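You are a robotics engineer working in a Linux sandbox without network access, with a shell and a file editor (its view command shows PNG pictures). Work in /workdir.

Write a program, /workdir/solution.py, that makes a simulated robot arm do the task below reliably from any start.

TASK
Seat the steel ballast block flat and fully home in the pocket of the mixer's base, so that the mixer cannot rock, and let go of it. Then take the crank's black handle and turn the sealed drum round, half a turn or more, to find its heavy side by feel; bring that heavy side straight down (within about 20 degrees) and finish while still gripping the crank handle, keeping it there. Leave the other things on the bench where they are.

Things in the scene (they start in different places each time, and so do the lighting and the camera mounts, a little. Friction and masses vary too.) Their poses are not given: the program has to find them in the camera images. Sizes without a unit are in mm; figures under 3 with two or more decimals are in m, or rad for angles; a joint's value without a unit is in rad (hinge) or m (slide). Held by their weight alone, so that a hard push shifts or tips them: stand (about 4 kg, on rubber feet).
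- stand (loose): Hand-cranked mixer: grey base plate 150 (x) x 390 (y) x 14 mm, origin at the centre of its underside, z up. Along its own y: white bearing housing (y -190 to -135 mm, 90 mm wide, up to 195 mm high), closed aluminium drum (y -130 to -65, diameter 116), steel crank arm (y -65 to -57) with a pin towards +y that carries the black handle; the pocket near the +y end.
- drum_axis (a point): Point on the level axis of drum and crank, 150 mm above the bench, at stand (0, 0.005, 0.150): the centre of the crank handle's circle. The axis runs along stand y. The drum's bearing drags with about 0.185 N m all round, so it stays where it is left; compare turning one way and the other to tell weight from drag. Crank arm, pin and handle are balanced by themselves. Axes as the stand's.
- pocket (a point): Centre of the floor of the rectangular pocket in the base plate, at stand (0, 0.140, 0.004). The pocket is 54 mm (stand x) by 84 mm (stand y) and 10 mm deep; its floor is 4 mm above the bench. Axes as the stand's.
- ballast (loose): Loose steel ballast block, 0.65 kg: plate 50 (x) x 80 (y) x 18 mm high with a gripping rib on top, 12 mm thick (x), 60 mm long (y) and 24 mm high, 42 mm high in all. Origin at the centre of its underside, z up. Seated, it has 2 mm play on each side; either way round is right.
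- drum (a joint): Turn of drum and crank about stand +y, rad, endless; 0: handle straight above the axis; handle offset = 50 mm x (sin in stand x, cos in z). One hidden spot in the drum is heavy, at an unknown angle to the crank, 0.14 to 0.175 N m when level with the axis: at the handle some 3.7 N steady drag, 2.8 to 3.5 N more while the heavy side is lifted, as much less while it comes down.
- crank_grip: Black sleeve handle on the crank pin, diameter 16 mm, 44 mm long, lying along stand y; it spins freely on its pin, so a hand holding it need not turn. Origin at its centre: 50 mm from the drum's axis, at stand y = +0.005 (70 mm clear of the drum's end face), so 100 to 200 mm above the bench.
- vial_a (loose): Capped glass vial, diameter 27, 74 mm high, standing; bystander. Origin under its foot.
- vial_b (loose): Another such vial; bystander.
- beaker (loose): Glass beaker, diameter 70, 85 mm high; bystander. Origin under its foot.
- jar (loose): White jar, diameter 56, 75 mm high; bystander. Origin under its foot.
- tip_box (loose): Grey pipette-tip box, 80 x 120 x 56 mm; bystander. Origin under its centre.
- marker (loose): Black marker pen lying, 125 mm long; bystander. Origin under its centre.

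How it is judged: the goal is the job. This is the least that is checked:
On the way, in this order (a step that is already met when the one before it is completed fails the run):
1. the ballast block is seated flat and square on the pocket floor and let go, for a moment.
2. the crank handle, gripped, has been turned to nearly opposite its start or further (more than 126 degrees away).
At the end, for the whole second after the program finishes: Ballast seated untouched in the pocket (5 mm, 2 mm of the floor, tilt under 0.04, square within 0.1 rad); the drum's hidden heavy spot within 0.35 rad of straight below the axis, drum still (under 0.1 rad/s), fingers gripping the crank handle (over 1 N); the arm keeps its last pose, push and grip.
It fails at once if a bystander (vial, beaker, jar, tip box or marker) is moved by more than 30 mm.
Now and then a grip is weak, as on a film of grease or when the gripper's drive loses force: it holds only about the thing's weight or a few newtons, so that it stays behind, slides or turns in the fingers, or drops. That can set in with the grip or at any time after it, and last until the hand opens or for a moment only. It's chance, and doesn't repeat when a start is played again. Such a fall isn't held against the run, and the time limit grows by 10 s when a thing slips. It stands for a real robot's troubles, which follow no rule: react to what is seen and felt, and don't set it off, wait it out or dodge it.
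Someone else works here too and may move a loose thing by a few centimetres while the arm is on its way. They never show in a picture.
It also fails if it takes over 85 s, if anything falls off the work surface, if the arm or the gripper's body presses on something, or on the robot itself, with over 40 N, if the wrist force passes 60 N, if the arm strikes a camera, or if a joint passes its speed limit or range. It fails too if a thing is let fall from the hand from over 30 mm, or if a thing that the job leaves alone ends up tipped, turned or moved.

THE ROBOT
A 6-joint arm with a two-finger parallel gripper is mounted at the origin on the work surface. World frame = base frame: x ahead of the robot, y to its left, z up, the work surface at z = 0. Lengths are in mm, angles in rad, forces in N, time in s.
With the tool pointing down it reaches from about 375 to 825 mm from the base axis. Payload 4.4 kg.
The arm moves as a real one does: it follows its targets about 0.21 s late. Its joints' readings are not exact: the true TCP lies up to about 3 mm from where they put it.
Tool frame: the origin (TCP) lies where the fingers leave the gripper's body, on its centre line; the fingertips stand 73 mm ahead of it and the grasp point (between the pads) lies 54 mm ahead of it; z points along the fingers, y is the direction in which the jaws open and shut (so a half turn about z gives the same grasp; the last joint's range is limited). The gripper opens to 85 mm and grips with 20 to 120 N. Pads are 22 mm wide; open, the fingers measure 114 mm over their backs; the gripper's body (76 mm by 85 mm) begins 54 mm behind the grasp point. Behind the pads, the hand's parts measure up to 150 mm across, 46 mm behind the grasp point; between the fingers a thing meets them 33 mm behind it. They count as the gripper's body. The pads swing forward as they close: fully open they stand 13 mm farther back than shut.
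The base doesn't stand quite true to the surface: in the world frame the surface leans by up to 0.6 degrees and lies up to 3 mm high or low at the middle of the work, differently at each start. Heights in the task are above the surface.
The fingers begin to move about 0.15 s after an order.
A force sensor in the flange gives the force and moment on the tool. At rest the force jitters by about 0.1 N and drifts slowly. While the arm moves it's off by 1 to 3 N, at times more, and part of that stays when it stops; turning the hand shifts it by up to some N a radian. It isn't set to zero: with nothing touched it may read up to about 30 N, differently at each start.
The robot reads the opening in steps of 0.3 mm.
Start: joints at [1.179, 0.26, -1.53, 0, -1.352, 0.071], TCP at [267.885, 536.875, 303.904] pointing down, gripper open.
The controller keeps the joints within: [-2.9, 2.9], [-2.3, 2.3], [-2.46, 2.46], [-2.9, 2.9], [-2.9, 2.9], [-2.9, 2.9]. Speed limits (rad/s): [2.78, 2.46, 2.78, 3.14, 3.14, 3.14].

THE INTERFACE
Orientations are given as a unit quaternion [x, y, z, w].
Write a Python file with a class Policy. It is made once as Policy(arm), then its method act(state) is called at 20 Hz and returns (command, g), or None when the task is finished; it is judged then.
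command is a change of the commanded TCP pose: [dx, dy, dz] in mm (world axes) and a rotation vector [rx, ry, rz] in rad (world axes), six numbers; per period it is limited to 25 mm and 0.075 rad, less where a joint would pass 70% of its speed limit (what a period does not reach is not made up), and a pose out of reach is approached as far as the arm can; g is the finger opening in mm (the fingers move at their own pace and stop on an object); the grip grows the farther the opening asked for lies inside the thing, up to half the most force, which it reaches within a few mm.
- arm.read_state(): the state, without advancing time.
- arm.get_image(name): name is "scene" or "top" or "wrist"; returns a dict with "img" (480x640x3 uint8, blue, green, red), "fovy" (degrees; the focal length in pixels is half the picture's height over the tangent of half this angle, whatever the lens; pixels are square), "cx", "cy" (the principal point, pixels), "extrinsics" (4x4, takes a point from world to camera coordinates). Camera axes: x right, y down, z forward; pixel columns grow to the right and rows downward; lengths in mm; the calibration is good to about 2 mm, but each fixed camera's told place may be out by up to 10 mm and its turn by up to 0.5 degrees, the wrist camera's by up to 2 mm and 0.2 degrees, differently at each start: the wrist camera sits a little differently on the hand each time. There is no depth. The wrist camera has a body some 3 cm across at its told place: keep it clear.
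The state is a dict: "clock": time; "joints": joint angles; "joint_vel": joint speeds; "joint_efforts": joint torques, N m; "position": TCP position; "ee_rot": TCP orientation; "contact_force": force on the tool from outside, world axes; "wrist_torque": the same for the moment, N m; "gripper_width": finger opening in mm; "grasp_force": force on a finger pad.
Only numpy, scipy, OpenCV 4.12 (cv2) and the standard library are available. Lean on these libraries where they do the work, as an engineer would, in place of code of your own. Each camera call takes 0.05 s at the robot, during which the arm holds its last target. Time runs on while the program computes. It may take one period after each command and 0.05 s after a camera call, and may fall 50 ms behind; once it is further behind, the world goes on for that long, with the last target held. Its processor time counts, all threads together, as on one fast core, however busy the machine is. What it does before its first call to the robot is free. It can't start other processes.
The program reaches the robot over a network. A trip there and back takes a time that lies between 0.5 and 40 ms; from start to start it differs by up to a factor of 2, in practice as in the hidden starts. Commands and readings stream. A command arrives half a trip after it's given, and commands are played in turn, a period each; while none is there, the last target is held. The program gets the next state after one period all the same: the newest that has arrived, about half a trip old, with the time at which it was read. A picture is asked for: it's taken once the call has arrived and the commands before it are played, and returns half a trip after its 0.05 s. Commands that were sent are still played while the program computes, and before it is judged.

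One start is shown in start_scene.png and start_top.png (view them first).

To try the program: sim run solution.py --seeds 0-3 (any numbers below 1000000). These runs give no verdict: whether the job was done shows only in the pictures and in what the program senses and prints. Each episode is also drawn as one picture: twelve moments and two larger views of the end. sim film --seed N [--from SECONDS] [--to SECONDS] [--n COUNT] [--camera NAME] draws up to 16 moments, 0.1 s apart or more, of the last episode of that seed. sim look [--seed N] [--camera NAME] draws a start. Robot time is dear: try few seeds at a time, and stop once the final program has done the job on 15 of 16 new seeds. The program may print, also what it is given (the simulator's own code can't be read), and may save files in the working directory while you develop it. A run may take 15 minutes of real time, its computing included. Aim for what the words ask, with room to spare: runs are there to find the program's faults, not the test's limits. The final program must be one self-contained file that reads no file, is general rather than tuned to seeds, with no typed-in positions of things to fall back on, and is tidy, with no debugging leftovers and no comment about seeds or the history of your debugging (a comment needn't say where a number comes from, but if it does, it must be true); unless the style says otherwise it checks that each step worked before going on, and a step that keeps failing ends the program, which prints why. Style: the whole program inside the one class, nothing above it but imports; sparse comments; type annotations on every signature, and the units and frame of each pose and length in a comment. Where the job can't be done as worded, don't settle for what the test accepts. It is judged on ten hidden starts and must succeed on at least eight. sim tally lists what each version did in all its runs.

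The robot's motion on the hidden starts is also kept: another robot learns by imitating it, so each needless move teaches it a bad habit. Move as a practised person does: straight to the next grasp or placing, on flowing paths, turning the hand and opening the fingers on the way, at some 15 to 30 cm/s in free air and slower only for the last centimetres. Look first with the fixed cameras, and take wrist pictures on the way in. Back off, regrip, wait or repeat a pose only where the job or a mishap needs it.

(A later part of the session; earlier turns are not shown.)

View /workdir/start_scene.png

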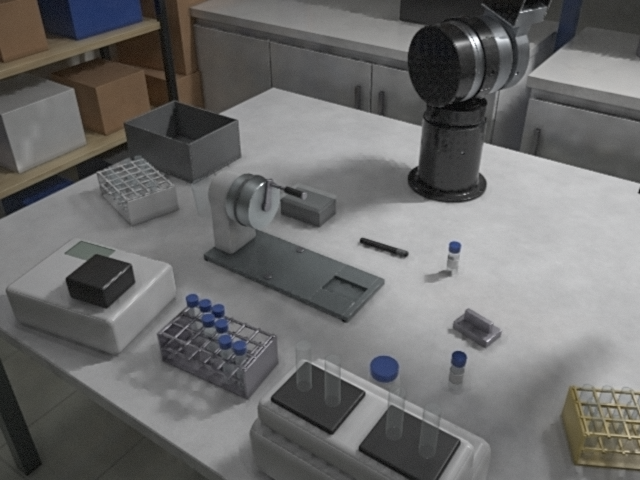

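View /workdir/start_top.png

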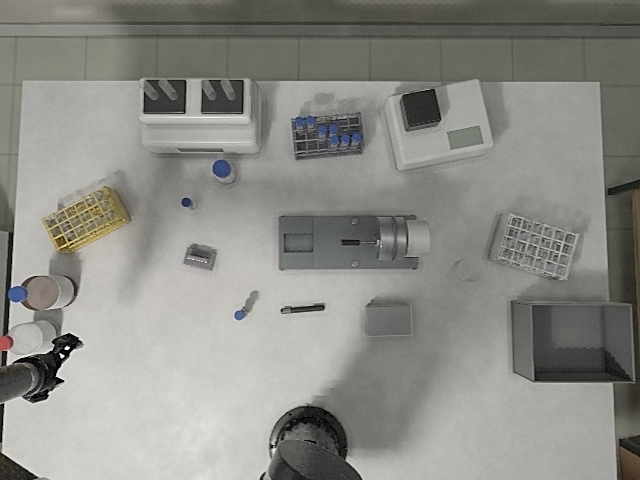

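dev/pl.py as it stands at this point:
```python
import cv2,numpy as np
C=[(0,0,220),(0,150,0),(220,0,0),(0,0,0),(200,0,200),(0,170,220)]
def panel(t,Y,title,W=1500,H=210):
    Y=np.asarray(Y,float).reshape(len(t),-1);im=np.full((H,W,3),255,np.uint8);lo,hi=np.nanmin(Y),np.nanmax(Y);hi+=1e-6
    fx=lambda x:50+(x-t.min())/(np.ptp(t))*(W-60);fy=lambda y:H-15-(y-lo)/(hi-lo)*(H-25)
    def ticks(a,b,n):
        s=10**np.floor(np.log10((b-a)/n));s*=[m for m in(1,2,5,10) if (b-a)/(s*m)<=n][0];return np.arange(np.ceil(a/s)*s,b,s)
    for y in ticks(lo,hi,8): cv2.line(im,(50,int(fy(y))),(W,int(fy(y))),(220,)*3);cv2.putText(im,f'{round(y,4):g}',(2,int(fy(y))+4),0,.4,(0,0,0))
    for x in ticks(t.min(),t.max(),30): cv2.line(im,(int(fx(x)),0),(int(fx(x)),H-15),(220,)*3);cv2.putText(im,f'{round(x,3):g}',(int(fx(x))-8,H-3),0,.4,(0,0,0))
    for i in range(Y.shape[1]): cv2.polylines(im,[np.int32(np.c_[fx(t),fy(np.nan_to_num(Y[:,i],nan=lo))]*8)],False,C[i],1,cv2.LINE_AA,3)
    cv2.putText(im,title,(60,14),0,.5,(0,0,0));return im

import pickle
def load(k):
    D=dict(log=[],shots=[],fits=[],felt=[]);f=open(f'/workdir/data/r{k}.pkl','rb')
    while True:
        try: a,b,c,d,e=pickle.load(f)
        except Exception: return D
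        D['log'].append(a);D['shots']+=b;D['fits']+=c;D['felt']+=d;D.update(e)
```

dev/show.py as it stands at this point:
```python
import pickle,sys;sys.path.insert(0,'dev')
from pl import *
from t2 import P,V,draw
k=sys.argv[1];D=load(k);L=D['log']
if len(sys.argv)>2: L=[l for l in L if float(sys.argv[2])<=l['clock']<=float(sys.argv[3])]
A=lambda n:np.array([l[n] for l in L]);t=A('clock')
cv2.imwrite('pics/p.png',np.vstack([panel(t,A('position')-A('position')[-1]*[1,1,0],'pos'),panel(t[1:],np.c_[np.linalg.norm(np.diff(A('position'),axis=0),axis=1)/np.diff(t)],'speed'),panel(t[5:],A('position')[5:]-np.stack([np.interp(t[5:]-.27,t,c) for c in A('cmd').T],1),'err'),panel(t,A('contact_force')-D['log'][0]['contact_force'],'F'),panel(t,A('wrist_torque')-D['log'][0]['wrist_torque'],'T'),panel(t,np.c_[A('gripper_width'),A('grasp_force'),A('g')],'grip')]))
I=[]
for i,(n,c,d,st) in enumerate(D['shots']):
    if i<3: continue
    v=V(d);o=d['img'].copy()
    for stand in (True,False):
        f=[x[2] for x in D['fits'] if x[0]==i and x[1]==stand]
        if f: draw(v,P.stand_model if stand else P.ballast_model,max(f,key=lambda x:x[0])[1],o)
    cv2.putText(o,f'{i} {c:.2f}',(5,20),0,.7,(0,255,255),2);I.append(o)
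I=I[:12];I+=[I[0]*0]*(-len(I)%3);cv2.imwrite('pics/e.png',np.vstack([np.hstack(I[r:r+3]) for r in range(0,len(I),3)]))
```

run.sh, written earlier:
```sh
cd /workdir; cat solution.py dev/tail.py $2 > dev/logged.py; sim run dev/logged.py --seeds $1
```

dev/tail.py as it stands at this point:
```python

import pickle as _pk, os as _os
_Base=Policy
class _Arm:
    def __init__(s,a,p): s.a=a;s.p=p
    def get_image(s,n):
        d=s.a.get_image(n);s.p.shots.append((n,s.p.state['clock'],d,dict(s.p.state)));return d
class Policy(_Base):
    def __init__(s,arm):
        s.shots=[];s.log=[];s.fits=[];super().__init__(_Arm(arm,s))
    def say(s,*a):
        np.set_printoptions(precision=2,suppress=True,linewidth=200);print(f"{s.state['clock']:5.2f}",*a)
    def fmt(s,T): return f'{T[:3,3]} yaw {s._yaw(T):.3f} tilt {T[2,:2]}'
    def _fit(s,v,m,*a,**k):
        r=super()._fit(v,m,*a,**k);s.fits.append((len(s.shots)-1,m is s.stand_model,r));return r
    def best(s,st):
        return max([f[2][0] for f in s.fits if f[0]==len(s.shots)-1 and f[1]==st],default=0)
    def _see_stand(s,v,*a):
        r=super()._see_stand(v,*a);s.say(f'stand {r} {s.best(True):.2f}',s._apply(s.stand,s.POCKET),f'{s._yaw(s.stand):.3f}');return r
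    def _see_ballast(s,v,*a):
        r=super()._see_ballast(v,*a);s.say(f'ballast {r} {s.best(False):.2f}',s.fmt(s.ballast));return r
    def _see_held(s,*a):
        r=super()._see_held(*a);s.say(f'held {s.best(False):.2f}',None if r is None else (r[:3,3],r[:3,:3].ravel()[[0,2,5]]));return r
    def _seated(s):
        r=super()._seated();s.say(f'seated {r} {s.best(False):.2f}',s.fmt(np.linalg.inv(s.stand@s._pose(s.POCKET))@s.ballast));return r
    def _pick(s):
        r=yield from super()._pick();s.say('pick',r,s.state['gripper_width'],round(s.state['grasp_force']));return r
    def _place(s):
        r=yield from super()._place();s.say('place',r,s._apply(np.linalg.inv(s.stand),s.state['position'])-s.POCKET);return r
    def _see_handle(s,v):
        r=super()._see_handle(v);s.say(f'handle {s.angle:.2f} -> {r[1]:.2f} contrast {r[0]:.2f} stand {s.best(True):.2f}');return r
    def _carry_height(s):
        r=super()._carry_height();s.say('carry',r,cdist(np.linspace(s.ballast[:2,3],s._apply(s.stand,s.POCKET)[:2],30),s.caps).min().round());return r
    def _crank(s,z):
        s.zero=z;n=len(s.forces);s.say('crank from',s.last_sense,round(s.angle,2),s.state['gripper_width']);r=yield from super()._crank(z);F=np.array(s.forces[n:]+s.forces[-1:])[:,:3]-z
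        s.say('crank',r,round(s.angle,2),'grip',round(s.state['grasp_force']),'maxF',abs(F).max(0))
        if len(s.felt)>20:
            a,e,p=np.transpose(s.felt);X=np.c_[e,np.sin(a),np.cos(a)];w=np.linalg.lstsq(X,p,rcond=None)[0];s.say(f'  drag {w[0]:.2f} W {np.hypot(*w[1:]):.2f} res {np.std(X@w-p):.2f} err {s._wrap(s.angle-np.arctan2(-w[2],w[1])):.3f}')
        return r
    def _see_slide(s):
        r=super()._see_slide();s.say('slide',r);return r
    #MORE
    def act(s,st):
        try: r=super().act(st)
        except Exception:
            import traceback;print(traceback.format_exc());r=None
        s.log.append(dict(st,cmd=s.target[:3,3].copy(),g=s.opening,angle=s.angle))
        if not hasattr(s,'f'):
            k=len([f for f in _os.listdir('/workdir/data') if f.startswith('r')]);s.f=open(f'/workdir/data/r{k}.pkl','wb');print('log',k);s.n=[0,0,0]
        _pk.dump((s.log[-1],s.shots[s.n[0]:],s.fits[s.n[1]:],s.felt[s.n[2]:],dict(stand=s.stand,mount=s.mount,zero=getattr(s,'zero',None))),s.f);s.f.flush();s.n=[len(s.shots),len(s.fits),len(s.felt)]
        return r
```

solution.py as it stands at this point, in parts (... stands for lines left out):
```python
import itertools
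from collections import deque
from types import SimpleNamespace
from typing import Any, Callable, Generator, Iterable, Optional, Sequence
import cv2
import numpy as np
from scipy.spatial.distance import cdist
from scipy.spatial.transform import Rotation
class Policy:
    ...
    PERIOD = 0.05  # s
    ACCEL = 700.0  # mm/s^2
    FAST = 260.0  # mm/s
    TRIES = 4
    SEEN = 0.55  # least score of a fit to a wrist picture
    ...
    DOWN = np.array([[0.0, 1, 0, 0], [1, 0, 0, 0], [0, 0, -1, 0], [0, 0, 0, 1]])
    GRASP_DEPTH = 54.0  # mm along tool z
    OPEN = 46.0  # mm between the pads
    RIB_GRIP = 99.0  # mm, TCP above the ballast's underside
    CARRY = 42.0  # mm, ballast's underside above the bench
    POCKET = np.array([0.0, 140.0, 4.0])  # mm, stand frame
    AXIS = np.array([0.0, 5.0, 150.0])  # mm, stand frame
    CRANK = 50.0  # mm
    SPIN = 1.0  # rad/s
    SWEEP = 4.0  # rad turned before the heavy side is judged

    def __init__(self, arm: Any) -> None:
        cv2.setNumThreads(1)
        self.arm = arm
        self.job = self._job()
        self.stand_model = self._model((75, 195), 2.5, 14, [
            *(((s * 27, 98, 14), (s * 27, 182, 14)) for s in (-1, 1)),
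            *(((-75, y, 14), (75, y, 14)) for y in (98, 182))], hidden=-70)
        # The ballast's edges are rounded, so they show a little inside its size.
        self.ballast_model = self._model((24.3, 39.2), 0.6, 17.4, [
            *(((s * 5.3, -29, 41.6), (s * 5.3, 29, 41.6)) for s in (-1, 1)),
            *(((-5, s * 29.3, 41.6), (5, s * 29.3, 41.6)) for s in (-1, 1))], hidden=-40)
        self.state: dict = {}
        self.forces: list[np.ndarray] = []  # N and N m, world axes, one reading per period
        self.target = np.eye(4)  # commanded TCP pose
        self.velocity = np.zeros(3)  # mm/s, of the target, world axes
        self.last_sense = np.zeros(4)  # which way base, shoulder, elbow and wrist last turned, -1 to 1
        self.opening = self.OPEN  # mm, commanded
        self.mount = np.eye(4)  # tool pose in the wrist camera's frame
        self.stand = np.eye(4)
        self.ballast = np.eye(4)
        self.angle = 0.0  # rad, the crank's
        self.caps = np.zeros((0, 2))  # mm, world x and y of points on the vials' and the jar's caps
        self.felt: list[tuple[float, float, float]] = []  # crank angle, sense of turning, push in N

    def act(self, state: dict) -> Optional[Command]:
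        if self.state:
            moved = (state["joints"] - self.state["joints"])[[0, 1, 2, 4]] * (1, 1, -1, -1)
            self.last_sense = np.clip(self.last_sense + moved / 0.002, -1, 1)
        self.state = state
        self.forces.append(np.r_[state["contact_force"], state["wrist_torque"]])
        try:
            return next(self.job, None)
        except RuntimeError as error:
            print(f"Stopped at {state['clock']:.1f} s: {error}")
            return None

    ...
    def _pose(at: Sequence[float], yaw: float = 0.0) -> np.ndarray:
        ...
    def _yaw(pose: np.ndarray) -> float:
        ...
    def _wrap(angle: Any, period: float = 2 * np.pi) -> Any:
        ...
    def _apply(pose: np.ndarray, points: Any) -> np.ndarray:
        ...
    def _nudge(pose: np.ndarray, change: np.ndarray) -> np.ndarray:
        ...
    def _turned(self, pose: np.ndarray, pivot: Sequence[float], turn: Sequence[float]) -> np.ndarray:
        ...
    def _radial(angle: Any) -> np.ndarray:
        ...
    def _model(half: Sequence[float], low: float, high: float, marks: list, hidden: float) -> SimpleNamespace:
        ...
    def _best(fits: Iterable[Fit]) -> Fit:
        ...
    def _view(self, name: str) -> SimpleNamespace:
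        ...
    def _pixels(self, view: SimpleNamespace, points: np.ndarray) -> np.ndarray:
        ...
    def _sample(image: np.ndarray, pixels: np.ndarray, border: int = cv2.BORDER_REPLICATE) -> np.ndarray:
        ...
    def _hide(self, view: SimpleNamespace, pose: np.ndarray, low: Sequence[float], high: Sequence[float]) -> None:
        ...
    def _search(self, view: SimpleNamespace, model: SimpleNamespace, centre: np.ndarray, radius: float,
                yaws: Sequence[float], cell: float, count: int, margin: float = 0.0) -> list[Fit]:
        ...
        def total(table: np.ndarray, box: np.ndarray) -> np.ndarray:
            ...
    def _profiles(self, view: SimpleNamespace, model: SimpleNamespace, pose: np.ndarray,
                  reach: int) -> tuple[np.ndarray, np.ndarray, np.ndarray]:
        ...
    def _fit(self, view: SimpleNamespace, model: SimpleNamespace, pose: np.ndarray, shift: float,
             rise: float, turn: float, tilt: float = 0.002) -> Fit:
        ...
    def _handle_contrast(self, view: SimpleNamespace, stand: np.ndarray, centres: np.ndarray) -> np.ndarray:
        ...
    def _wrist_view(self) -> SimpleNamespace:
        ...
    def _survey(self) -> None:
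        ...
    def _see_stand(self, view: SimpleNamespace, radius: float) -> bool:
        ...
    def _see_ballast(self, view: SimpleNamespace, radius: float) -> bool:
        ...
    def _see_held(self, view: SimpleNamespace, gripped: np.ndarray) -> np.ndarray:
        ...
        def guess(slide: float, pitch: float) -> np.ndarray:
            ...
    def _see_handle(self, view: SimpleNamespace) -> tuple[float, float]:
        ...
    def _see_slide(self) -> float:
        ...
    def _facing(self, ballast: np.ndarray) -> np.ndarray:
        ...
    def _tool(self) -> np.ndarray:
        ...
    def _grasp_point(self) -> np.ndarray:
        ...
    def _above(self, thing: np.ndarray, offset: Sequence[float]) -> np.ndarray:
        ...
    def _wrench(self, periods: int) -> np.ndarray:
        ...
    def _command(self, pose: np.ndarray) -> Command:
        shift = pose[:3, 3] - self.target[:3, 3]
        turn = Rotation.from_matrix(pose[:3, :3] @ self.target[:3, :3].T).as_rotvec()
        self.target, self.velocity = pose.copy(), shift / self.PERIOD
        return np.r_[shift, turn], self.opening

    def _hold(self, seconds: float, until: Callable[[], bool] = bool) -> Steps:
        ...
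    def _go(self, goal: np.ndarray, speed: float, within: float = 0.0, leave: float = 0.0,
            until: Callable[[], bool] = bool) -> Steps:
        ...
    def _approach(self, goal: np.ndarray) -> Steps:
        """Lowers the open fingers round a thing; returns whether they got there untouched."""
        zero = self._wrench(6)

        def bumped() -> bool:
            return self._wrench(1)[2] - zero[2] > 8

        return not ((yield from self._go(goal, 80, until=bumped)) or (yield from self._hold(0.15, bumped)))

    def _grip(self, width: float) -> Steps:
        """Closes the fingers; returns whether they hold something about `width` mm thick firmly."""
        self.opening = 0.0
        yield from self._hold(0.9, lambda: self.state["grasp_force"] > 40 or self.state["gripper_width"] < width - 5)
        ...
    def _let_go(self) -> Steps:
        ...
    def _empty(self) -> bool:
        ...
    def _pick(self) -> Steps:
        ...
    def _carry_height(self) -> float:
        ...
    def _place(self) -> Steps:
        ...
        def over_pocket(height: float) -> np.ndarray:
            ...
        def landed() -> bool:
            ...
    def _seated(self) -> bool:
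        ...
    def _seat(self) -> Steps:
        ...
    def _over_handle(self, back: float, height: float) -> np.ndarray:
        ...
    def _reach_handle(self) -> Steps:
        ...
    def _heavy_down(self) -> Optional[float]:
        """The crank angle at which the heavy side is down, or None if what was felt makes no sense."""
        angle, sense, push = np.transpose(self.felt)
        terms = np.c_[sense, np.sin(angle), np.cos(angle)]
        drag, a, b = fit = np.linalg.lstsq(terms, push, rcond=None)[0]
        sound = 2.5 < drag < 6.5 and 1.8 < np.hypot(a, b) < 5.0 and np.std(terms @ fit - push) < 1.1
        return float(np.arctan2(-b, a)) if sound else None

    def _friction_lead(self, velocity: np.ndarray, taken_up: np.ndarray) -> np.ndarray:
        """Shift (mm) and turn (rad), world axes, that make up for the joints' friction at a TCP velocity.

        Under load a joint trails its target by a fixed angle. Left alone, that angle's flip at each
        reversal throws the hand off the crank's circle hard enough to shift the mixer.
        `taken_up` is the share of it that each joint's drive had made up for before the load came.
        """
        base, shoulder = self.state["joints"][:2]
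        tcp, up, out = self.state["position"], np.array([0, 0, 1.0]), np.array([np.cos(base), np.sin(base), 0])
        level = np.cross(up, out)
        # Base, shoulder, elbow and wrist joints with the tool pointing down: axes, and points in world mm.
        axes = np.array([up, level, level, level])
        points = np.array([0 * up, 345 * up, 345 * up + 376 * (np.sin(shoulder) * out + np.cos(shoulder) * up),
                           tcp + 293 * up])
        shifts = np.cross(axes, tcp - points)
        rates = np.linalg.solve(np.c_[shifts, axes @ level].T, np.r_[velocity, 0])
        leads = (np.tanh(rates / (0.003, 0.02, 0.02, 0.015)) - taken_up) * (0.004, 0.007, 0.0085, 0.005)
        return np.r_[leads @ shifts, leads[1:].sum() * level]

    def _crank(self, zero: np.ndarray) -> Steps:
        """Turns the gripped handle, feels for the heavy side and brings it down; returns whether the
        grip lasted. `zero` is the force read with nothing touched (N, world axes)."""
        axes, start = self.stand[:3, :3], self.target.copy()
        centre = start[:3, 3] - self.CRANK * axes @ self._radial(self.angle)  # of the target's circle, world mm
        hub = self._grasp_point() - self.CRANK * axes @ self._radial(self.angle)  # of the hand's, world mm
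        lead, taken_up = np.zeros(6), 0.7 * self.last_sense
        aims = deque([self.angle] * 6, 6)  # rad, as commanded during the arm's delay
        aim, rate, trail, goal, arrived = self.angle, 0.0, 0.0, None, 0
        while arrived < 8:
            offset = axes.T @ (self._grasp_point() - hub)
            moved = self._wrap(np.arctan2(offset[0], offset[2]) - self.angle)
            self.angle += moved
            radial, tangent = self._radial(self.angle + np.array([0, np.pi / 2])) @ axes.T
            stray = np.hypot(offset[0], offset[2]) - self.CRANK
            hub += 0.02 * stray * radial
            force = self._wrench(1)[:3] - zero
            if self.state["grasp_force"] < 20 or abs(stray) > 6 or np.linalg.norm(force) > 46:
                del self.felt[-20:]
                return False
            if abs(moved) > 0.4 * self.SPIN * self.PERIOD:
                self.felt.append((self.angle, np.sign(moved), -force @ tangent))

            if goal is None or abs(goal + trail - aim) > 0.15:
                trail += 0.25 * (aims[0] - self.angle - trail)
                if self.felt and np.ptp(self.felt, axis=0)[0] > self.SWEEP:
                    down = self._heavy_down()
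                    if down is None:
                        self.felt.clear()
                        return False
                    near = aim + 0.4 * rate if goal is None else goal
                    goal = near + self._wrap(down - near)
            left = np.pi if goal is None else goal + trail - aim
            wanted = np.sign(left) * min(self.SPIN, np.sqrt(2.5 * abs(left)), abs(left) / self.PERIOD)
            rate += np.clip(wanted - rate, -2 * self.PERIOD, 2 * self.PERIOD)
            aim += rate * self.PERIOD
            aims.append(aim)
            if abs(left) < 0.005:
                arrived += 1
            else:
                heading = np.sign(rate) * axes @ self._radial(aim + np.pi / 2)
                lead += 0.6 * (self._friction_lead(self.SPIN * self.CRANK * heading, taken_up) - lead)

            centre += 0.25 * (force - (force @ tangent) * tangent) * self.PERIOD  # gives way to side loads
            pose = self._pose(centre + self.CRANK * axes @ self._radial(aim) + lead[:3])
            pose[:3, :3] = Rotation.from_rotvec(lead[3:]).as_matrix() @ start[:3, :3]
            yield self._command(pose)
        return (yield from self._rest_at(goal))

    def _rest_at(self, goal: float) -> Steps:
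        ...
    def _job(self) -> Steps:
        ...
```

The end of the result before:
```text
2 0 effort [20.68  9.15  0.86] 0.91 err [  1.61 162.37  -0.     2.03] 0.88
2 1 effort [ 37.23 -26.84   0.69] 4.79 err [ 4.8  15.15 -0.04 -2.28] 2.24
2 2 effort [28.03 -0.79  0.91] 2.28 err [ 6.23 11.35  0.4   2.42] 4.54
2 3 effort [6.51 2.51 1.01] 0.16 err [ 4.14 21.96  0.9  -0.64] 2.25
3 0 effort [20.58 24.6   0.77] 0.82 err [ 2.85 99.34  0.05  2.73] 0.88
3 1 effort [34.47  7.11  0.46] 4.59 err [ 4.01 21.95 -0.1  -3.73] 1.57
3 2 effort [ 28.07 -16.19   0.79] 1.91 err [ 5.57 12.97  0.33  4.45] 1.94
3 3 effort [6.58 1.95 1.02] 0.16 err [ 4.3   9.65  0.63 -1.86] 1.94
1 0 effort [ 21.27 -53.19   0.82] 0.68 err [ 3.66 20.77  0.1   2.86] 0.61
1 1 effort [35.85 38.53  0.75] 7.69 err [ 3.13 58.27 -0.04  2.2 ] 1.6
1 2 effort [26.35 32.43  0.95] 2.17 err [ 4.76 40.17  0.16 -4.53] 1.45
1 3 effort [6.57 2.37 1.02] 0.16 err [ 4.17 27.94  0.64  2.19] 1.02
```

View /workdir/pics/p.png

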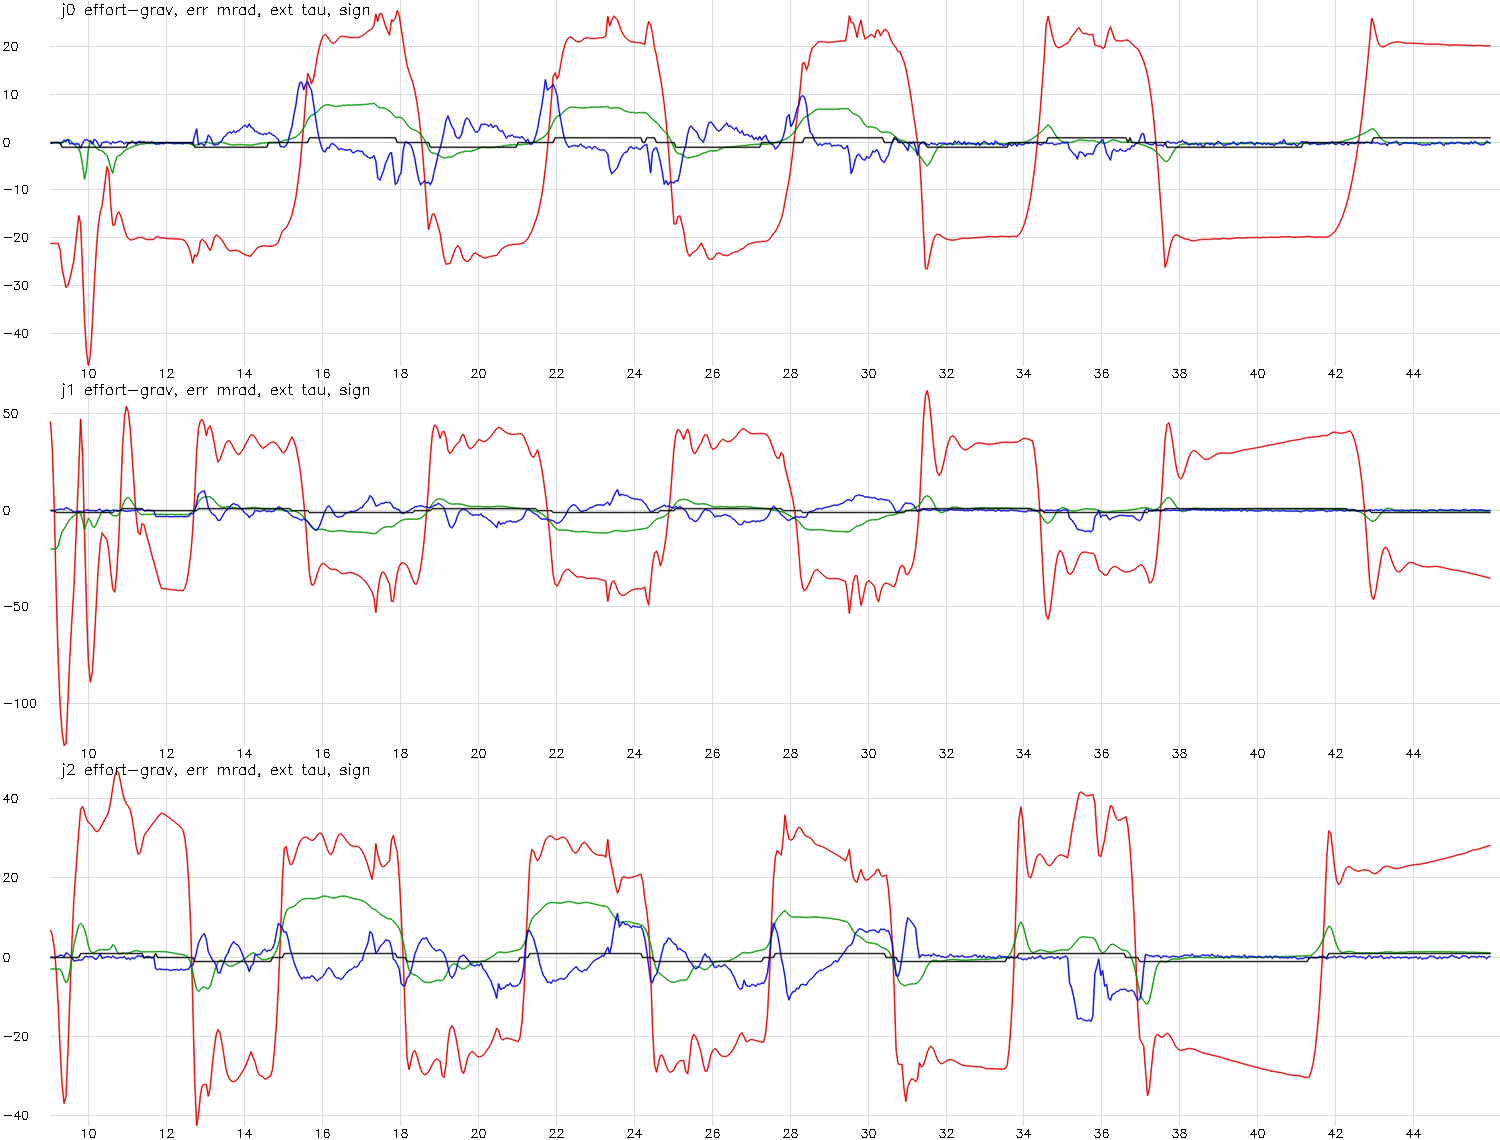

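```bash
cd /workdir; cat > dev/k3.py <<'E'
import sys;sys.path.insert(0,'dev')
from pl import *
np.set_printoptions(precision=2,suppress=True,linewidth=200)
S=np.array([1,1,-1,-1]);J=[0,1,2,4];R=[]
for k in (1,2,3,5,7,9,10,12,13):
    D=load(k);L=[l for l in D['log'] if l['clock']>12];A=lambda n:np.array([l[n] for l in L]);t=A('clock')
    qm=A('joints')[:,J]*S;qd=A('joint_vel')[:,J]*S;ef=A('joint_efforts')[:,J]*S;acc=np.gradient(qd,t,axis=0)
    F=A('contact_force')-D['zero'][:3];p=A('position');b=qm[:,0];o=np.c_[np.cos(b),np.sin(b),0*b];n=np.c_[-np.sin(b),np.cos(b),0*b];up=np.array([0,0,1.])+0*o
    org=[0*up,345*up,345*up+376*(np.sin(qm[:,1:2])*o+np.cos(qm[:,1:2])*up),p+293*up]
    tau=np.stack([((np.cross(p-54*up-O,F)/1000)*a).sum(1) for O,a in zip(org,[up,n,n,n])],1)
    R.append(np.c_[qm,qd,ef+tau,acc,k+0*t])
    i=np.where(np.diff(np.array([l['grasp_force'] for l in D['log']])>30,prepend=0)>0)[0][1];l=D['log'][i];print(k,l['joints'][J]*S,l['joint_efforts'][J]*S)
R=np.vstack(R)
for j in range(4):
    m=(abs(R[:,4+j])>(.005,.02,.02,.02)[j])&(abs(R[:,12:16]).max(1)<.3);r=R[m]
    X=np.c_[np.sign(r[:,4+j]),r[:,4+j],np.sin(r[:,1]),np.sin(r[:,1]+r[:,2])][:,[[0,1],[0,1,2,3],[0,1,3],[0,1]][j]];c=np.linalg.lstsq(X,r[:,8+j],rcond=None)[0];e=X@c-r[:,8+j]
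    print(j,c,e.std().round(2),np.array([e[r[:,16]==k].mean() for k in np.unique(r[:,16])]),np.array([(e*X[:,0])[r[:,16]==k].mean() for k in np.unique(r[:,16])]))
E
python3 dev/k3.py 2>/dev/null
```

```text
1 [-0.1   0.22  1.69  1.24] [-20.59 -39.25  -4.51  -6.59]
2 [-0.04  0.42  1.45  1.27] [-20.16 -83.81  -7.89  -5.85]
3 [0.05 0.24 1.67 1.23] [-20.63 -71.37  -6.94  -4.44]
5 [-0.08  0.3   1.58  1.26] [-20.69 -65.51  -6.77  -6.58]
7 [0.08 0.14 1.77 1.22] [-20.78 -53.38  -2.11  -6.45]
9 [-0.1   0.35  1.52  1.27] [-20.63 -66.49  -3.61  -5.17]
10 [-0.1   0.27  1.63  1.24] [-20.27 -34.19  -8.7   -6.62]
12 [0.07 0.14 1.78 1.22] [-20.82 -54.36  -4.57  -6.07]
13 [0.05 0.32 1.57 1.26] [-20.43 -62.54  -6.91  -5.58]
0 [20.74 13.25] 1.13 [0.06 0.03 0.71 0.39 0.24 0.5  0.09 0.4  0.39] [-0.26 -0.13  0.11 -0.37 -0.04 -0.13  0.16  0.08  0.26]
1 [  33.8    53.62 -123.69  -21.58] 5.52 [ 4.58 -2.43 -0.98  0.14  4.83 -3.06 -1.29  4.46  1.28] [ 0.55 -0.68  0.03 -0.35  1.63 -0.86  0.93  2.07  0.11]
2 [ 24.97  40.26 -36.84] 2.13 [ 0.04  0.1  -0.17  0.3  -0.21 -0.05 -0.35 -0.44 -0.03] [-0.3   0.23  0.22 -0.27 -0.06  0.12  0.25  0.15 -0.07]
3 [6.52 3.12] 0.23 [ 0.07  0.05 -0.03  0.03  0.1   0.1  -0.    0.03  0.09] [ 0.03  0.    0.02 -0.   -0.06 -0.1   0.04  0.01 -0.04]
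```

```bash
cd /workdir; python3 - <<'E' 2>/dev/null
exec(open('dev/k3.py').read().split('for j in range(4):\n    m=')[0].replace('print(k,','(k,'))
j=1;m=(abs(R[:,5])>.02)&(abs(R[:,12:16]).max(1)<.3);r=R[m];s=np.sign(r[:,5]);a=np.sin(r[:,1]);b=np.sin(r[:,1]+r[:,2])
for X,y in ((np.c_[s,r[:,5],a,b,a*0+1],r[:,9]),(np.c_[s,r[:,5],a,b,s*a],r[:,9]),(np.c_[s,r[:,5],a,a*0+1],r[:,9]+36.8*b),(np.c_[s,r[:,5],a,b,a*0+1,s*a,np.cos(r[:,1])],r[:,9])):
    c=np.linalg.lstsq(X,y,rcond=None)[0];print(c,(X@c-y).std())
E
```

```text
[  33.42   44.49 -123.4    33.32  -50.24] 5.415265193730984
[  30.54   57.38 -123.49  -21.67    8.71] 5.47074980553422
[  33.88   56.38 -122.51   13.48] 5.591455812252379
[  30.94   48.27 -118.78   28.4   -59.57    6.7    13.08] 5.383575062902872
```

```bash
cd /workdir; python3 - <<'E'
s=open('solution.py').read()
def rep(a,b):
    global s
    assert a in s,a
    s=s.replace(a,b)
def cut(a,b,new):
    global s
    i=s.index(a);j=s.index(b,i) if b else len(s);s=s[:i]+new+s[j:]
cut("        if self.state:\n","        self.state = state","")
cut("        self.last_sense = np.zeros","        self.opening","")
rep("    SWEEP = 4.0  # rad turned before the heavy side is judged\n","""    SWEEP = 4.0  # rad turned before the heavy side is judged
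    PRESS = 9.0  # N, down on the crank where it points up or down: keeps the mixer's feet from sliding
    GIVE = 0.3  # mm/s per N of side load on the handle
    DRIFT = 0.08

    # Base, shoulder, elbow and wrist joints, as measured on the arm.
    FRICTION = np.array([21.0, 34.0, 26.0, 6.5])  # N m
    LAG = np.array([0.0038, 0.0056, 0.0063, 0.0044])  # rad by which friction holds each back under load
""")
cut("    def _friction_lead","        base, shoulder =",'''    def _taken_up(self) -> np.ndarray:
        """The signed share of its friction that each joint's drive is pushing against at rest."""
        _, shoulder, elbow = self.state["joints"][:3]
        upper, fore = np.sin(shoulder), np.sin(shoulder - elbow)
        weight = (0, -123 * upper - 22 * fore, -37 * fore, 0)  # N m
        efforts = self.state["joint_efforts"][[0, 1, 2, 4]] * (1, 1, -1, -1)
        return np.clip((efforts - weight) / self.FRICTION, -1.2, 1.2)

    def _friction_lead(self, velocity: np.ndarray, taken_up: np.ndarray) -> np.ndarray:
        """Shift (mm) and turn (rad), world axes, that make up for the joints' friction at a TCP velocity.

        Under load a joint trails its target by a fixed angle. Left alone, that angle's flip at each
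        reversal throws the hand off the crank's circle hard enough to shift the mixer.
        """
''')
rep("* (0.004, 0.007, 0.0085, 0.005)","* self.LAG")
rep("lead, taken_up = np.zeros(6), 0.7 * self.last_sense","lead, taken_up, radius = np.zeros(6), self._taken_up(), self.CRANK")
cut("            centre += 0.25","            pose[:3, :3] = Rotation.from_rotvec(lead",'''            outward = force @ radial - self.PRESS * radial[2]
            radius += self.GIVE * outward * self.PERIOD
            centre += (self.GIVE * (force @ axes[:, 1]) * axes[:, 1] + self.DRIFT * outward * radial) * self.PERIOD
            pose = self._pose(centre + radius * axes @ self._radial(aim) + lead[:3])
''')
rep("        return not ((yield from self._go(goal, 80","        return not ((yield from self._go(goal, 80")
open('solution.py','w').write(s)
s=open('dev/tail.py').read().replace("s.last_sense","s._taken_up()").replace("'maxF',abs(F).max(0))","'maxF',abs(F).max(0),'minFz',F[:,2].min().round(1),'slip',(np.hypot(F[:,0],F[:,1])/(45+F[:,2])).max().round(2),'rms',F.std(0))")
open('dev/tail.py','w').write(s)
E
cat > dev/x2.py <<'E'

class Policy(Policy):
    def _heavy_down(s): return s.fake
    def _see_slide(s): super()._see_slide();return 0
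    def _job(s):
        s.target=s._tool();s._survey();yield from s._seat();free=len(s.forces)-5;zero=None;L0=s.LAG.copy()
        V=[(1,1,.3,.08,9),(1,1,.3,.08,9),(1.25,1,.3,.08,9),(.8,1,.3,.08,9),(1,.75,.3,.08,9),(1,1,.2,.15,9)]
        for i,v in enumerate(V):
            s.LAG=L0*v[0];s.SPIN,s.GIVE,s.DRIFT,s.PRESS=v[1:];s.fake=(-.5,.5,0)[i%3];s.felt.clear();s.say('---',v)
            ok=yield from s._reach_handle()
            if zero is None: zero=s._wrench(len(s.forces)-free)[:3]
            yield from s._grip(15.);yield from s._crank(zero);yield from s._let_go()
            yield from s._go(s._over_handle(100,50),s.FAST);yield from s._hold(.2);s._see_stand(s._wrist_view(),40)
            if s.state['clock']>72: return
E
bash dev/run.sh 10-10 dev/x2.py | grep -v 'held\|ballast\|drag'; python3 dev/show.py 14 11 50
```

View /workdir/pics/p.png

```text
seed 10: ran (80.75 s, 0.28 s of it while the program computed)
  peaks (forces smoothed over 0.04 s; joint_speed as a share of its limit): {'wrist_N': 30.3, 'joint_speed': 0.39}
  printed:
    log 14
     3.74 pick True 10.374 63
     3.74 carry 42.0 127.0
     5.38 stand True 0.83 [642.63  23.55   0.15] -0.210
     5.91 stand True 0.86 [641.74  25.48   3.59] -0.211
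     8.40 place True [ 1.76  0.62 99.4 ]
     9.45 stand True 0.91 [641.78  25.88   3.05] -0.216
     9.45 seated True 1.05 [0.08 0.24 0.94] yaw -0.000 tilt [0. 0.]
     9.45 --- (1, 1, 0.3, 0.08, 9)
    10.18 handle -0.01 -> -0.01 contrast 0.93 stand 1.07
    11.62 crank from [-0.99 -0.11  1.2  -0.81] -0.01 14.196
    18.62 slide -3.0
    18.76 crank True 5.74 grip 61 maxF [18.03 14.98 16.36] minFz -16.4 slip 0.46 rms [6.03 5.14 6.11]
    20.31 stand True 1.01 [638.33  26.8    1.45] -0.212
    20.31 --- (1, 1, 0.3, 0.08, 9)
    21.04 handle 5.74 -> 5.84 contrast 0.92 stand 0.96
    22.43 crank from [-0.99  0.04  1.07 -0.76] 5.84 14.196
    30.88 slide -5.0
    31.02 crank True 13.05 grip 59 maxF [19.85 23.02 19.36] minFz -7.0 slip 0.43 rms [6.93 5.67 6.39]
    32.57 stand True 1.00 [637.94  27.68   2.27] -0.214
    32.57 --- (1.25, 1, 0.3, 0.08, 9)
    33.30 handle 13.05 -> 13.11 contrast 0.76 stand 1.02
    34.73 crank from [-1.01  0.49  1.08 -0.72] 13.11 14.196
    41.68 slide -1.0
    41.83 crank True 18.83 grip 61 maxF [17.83 12.07 23.86] minFz -23.9 slip 0.43 rms [6.69 4.55 7.76]
    43.38 stand True 1.03 [630.02  28.64   1.82] -0.205
    43.38 --- (0.8, 1, 0.3, 0.08, 9)
    44.11 handle 18.83 -> 19.00 contrast 0.81 stand 1.00
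    45.54 crank from [-0.99  0.36  1.06 -0.81] 19.0 14.196
    52.34 slide -1.0
    52.48 crank True 24.61 grip 60 maxF [18.67 17.96 14.16] minFz -13.2 slip 0.42 rms [6.04 6.12 5.86]
    54.03 stand True 1.02 [626.11  29.21   1.62] -0.200
    54.03 --- (1, 0.75, 0.3, 0.08, 9)
    54.77 handle 24.61 -> 24.71 contrast 0.91 stand 0.98
    56.15 crank from [-0.99  0.03  1.07 -0.75] 24.71 14.196
    66.85 slide -4.0
    66.99 crank True 31.88 grip 60 maxF [18.76 24.56 20.74] minFz -10.7 slip 0.41 rms [7.3  6.62 6.5 ]
    68.54 stand True 1.02 [625.75  30.14   2.45] -0.202
    68.54 --- (1, 1, 0.2, 0.15, 9)
    69.28 handle 31.88 -> 31.95 contrast 0.77 stand 1.03
    70.71 crank from [-0.98  0.51  1.08 -0.73] 31.95 14.196
    77.66 slide -1.0
    77.80 crank True 37.72 grip 61 maxF [16.51 18.46 12.16] minFz -12.2 slip 0.46 rms [5.72 7.98 5.35]
    79.35 stand True 1.04 [621.14  30.66   2.38] -0.198
seed 10 drawn, picture: /workdir/pics/film_30_10.png
1 run
```

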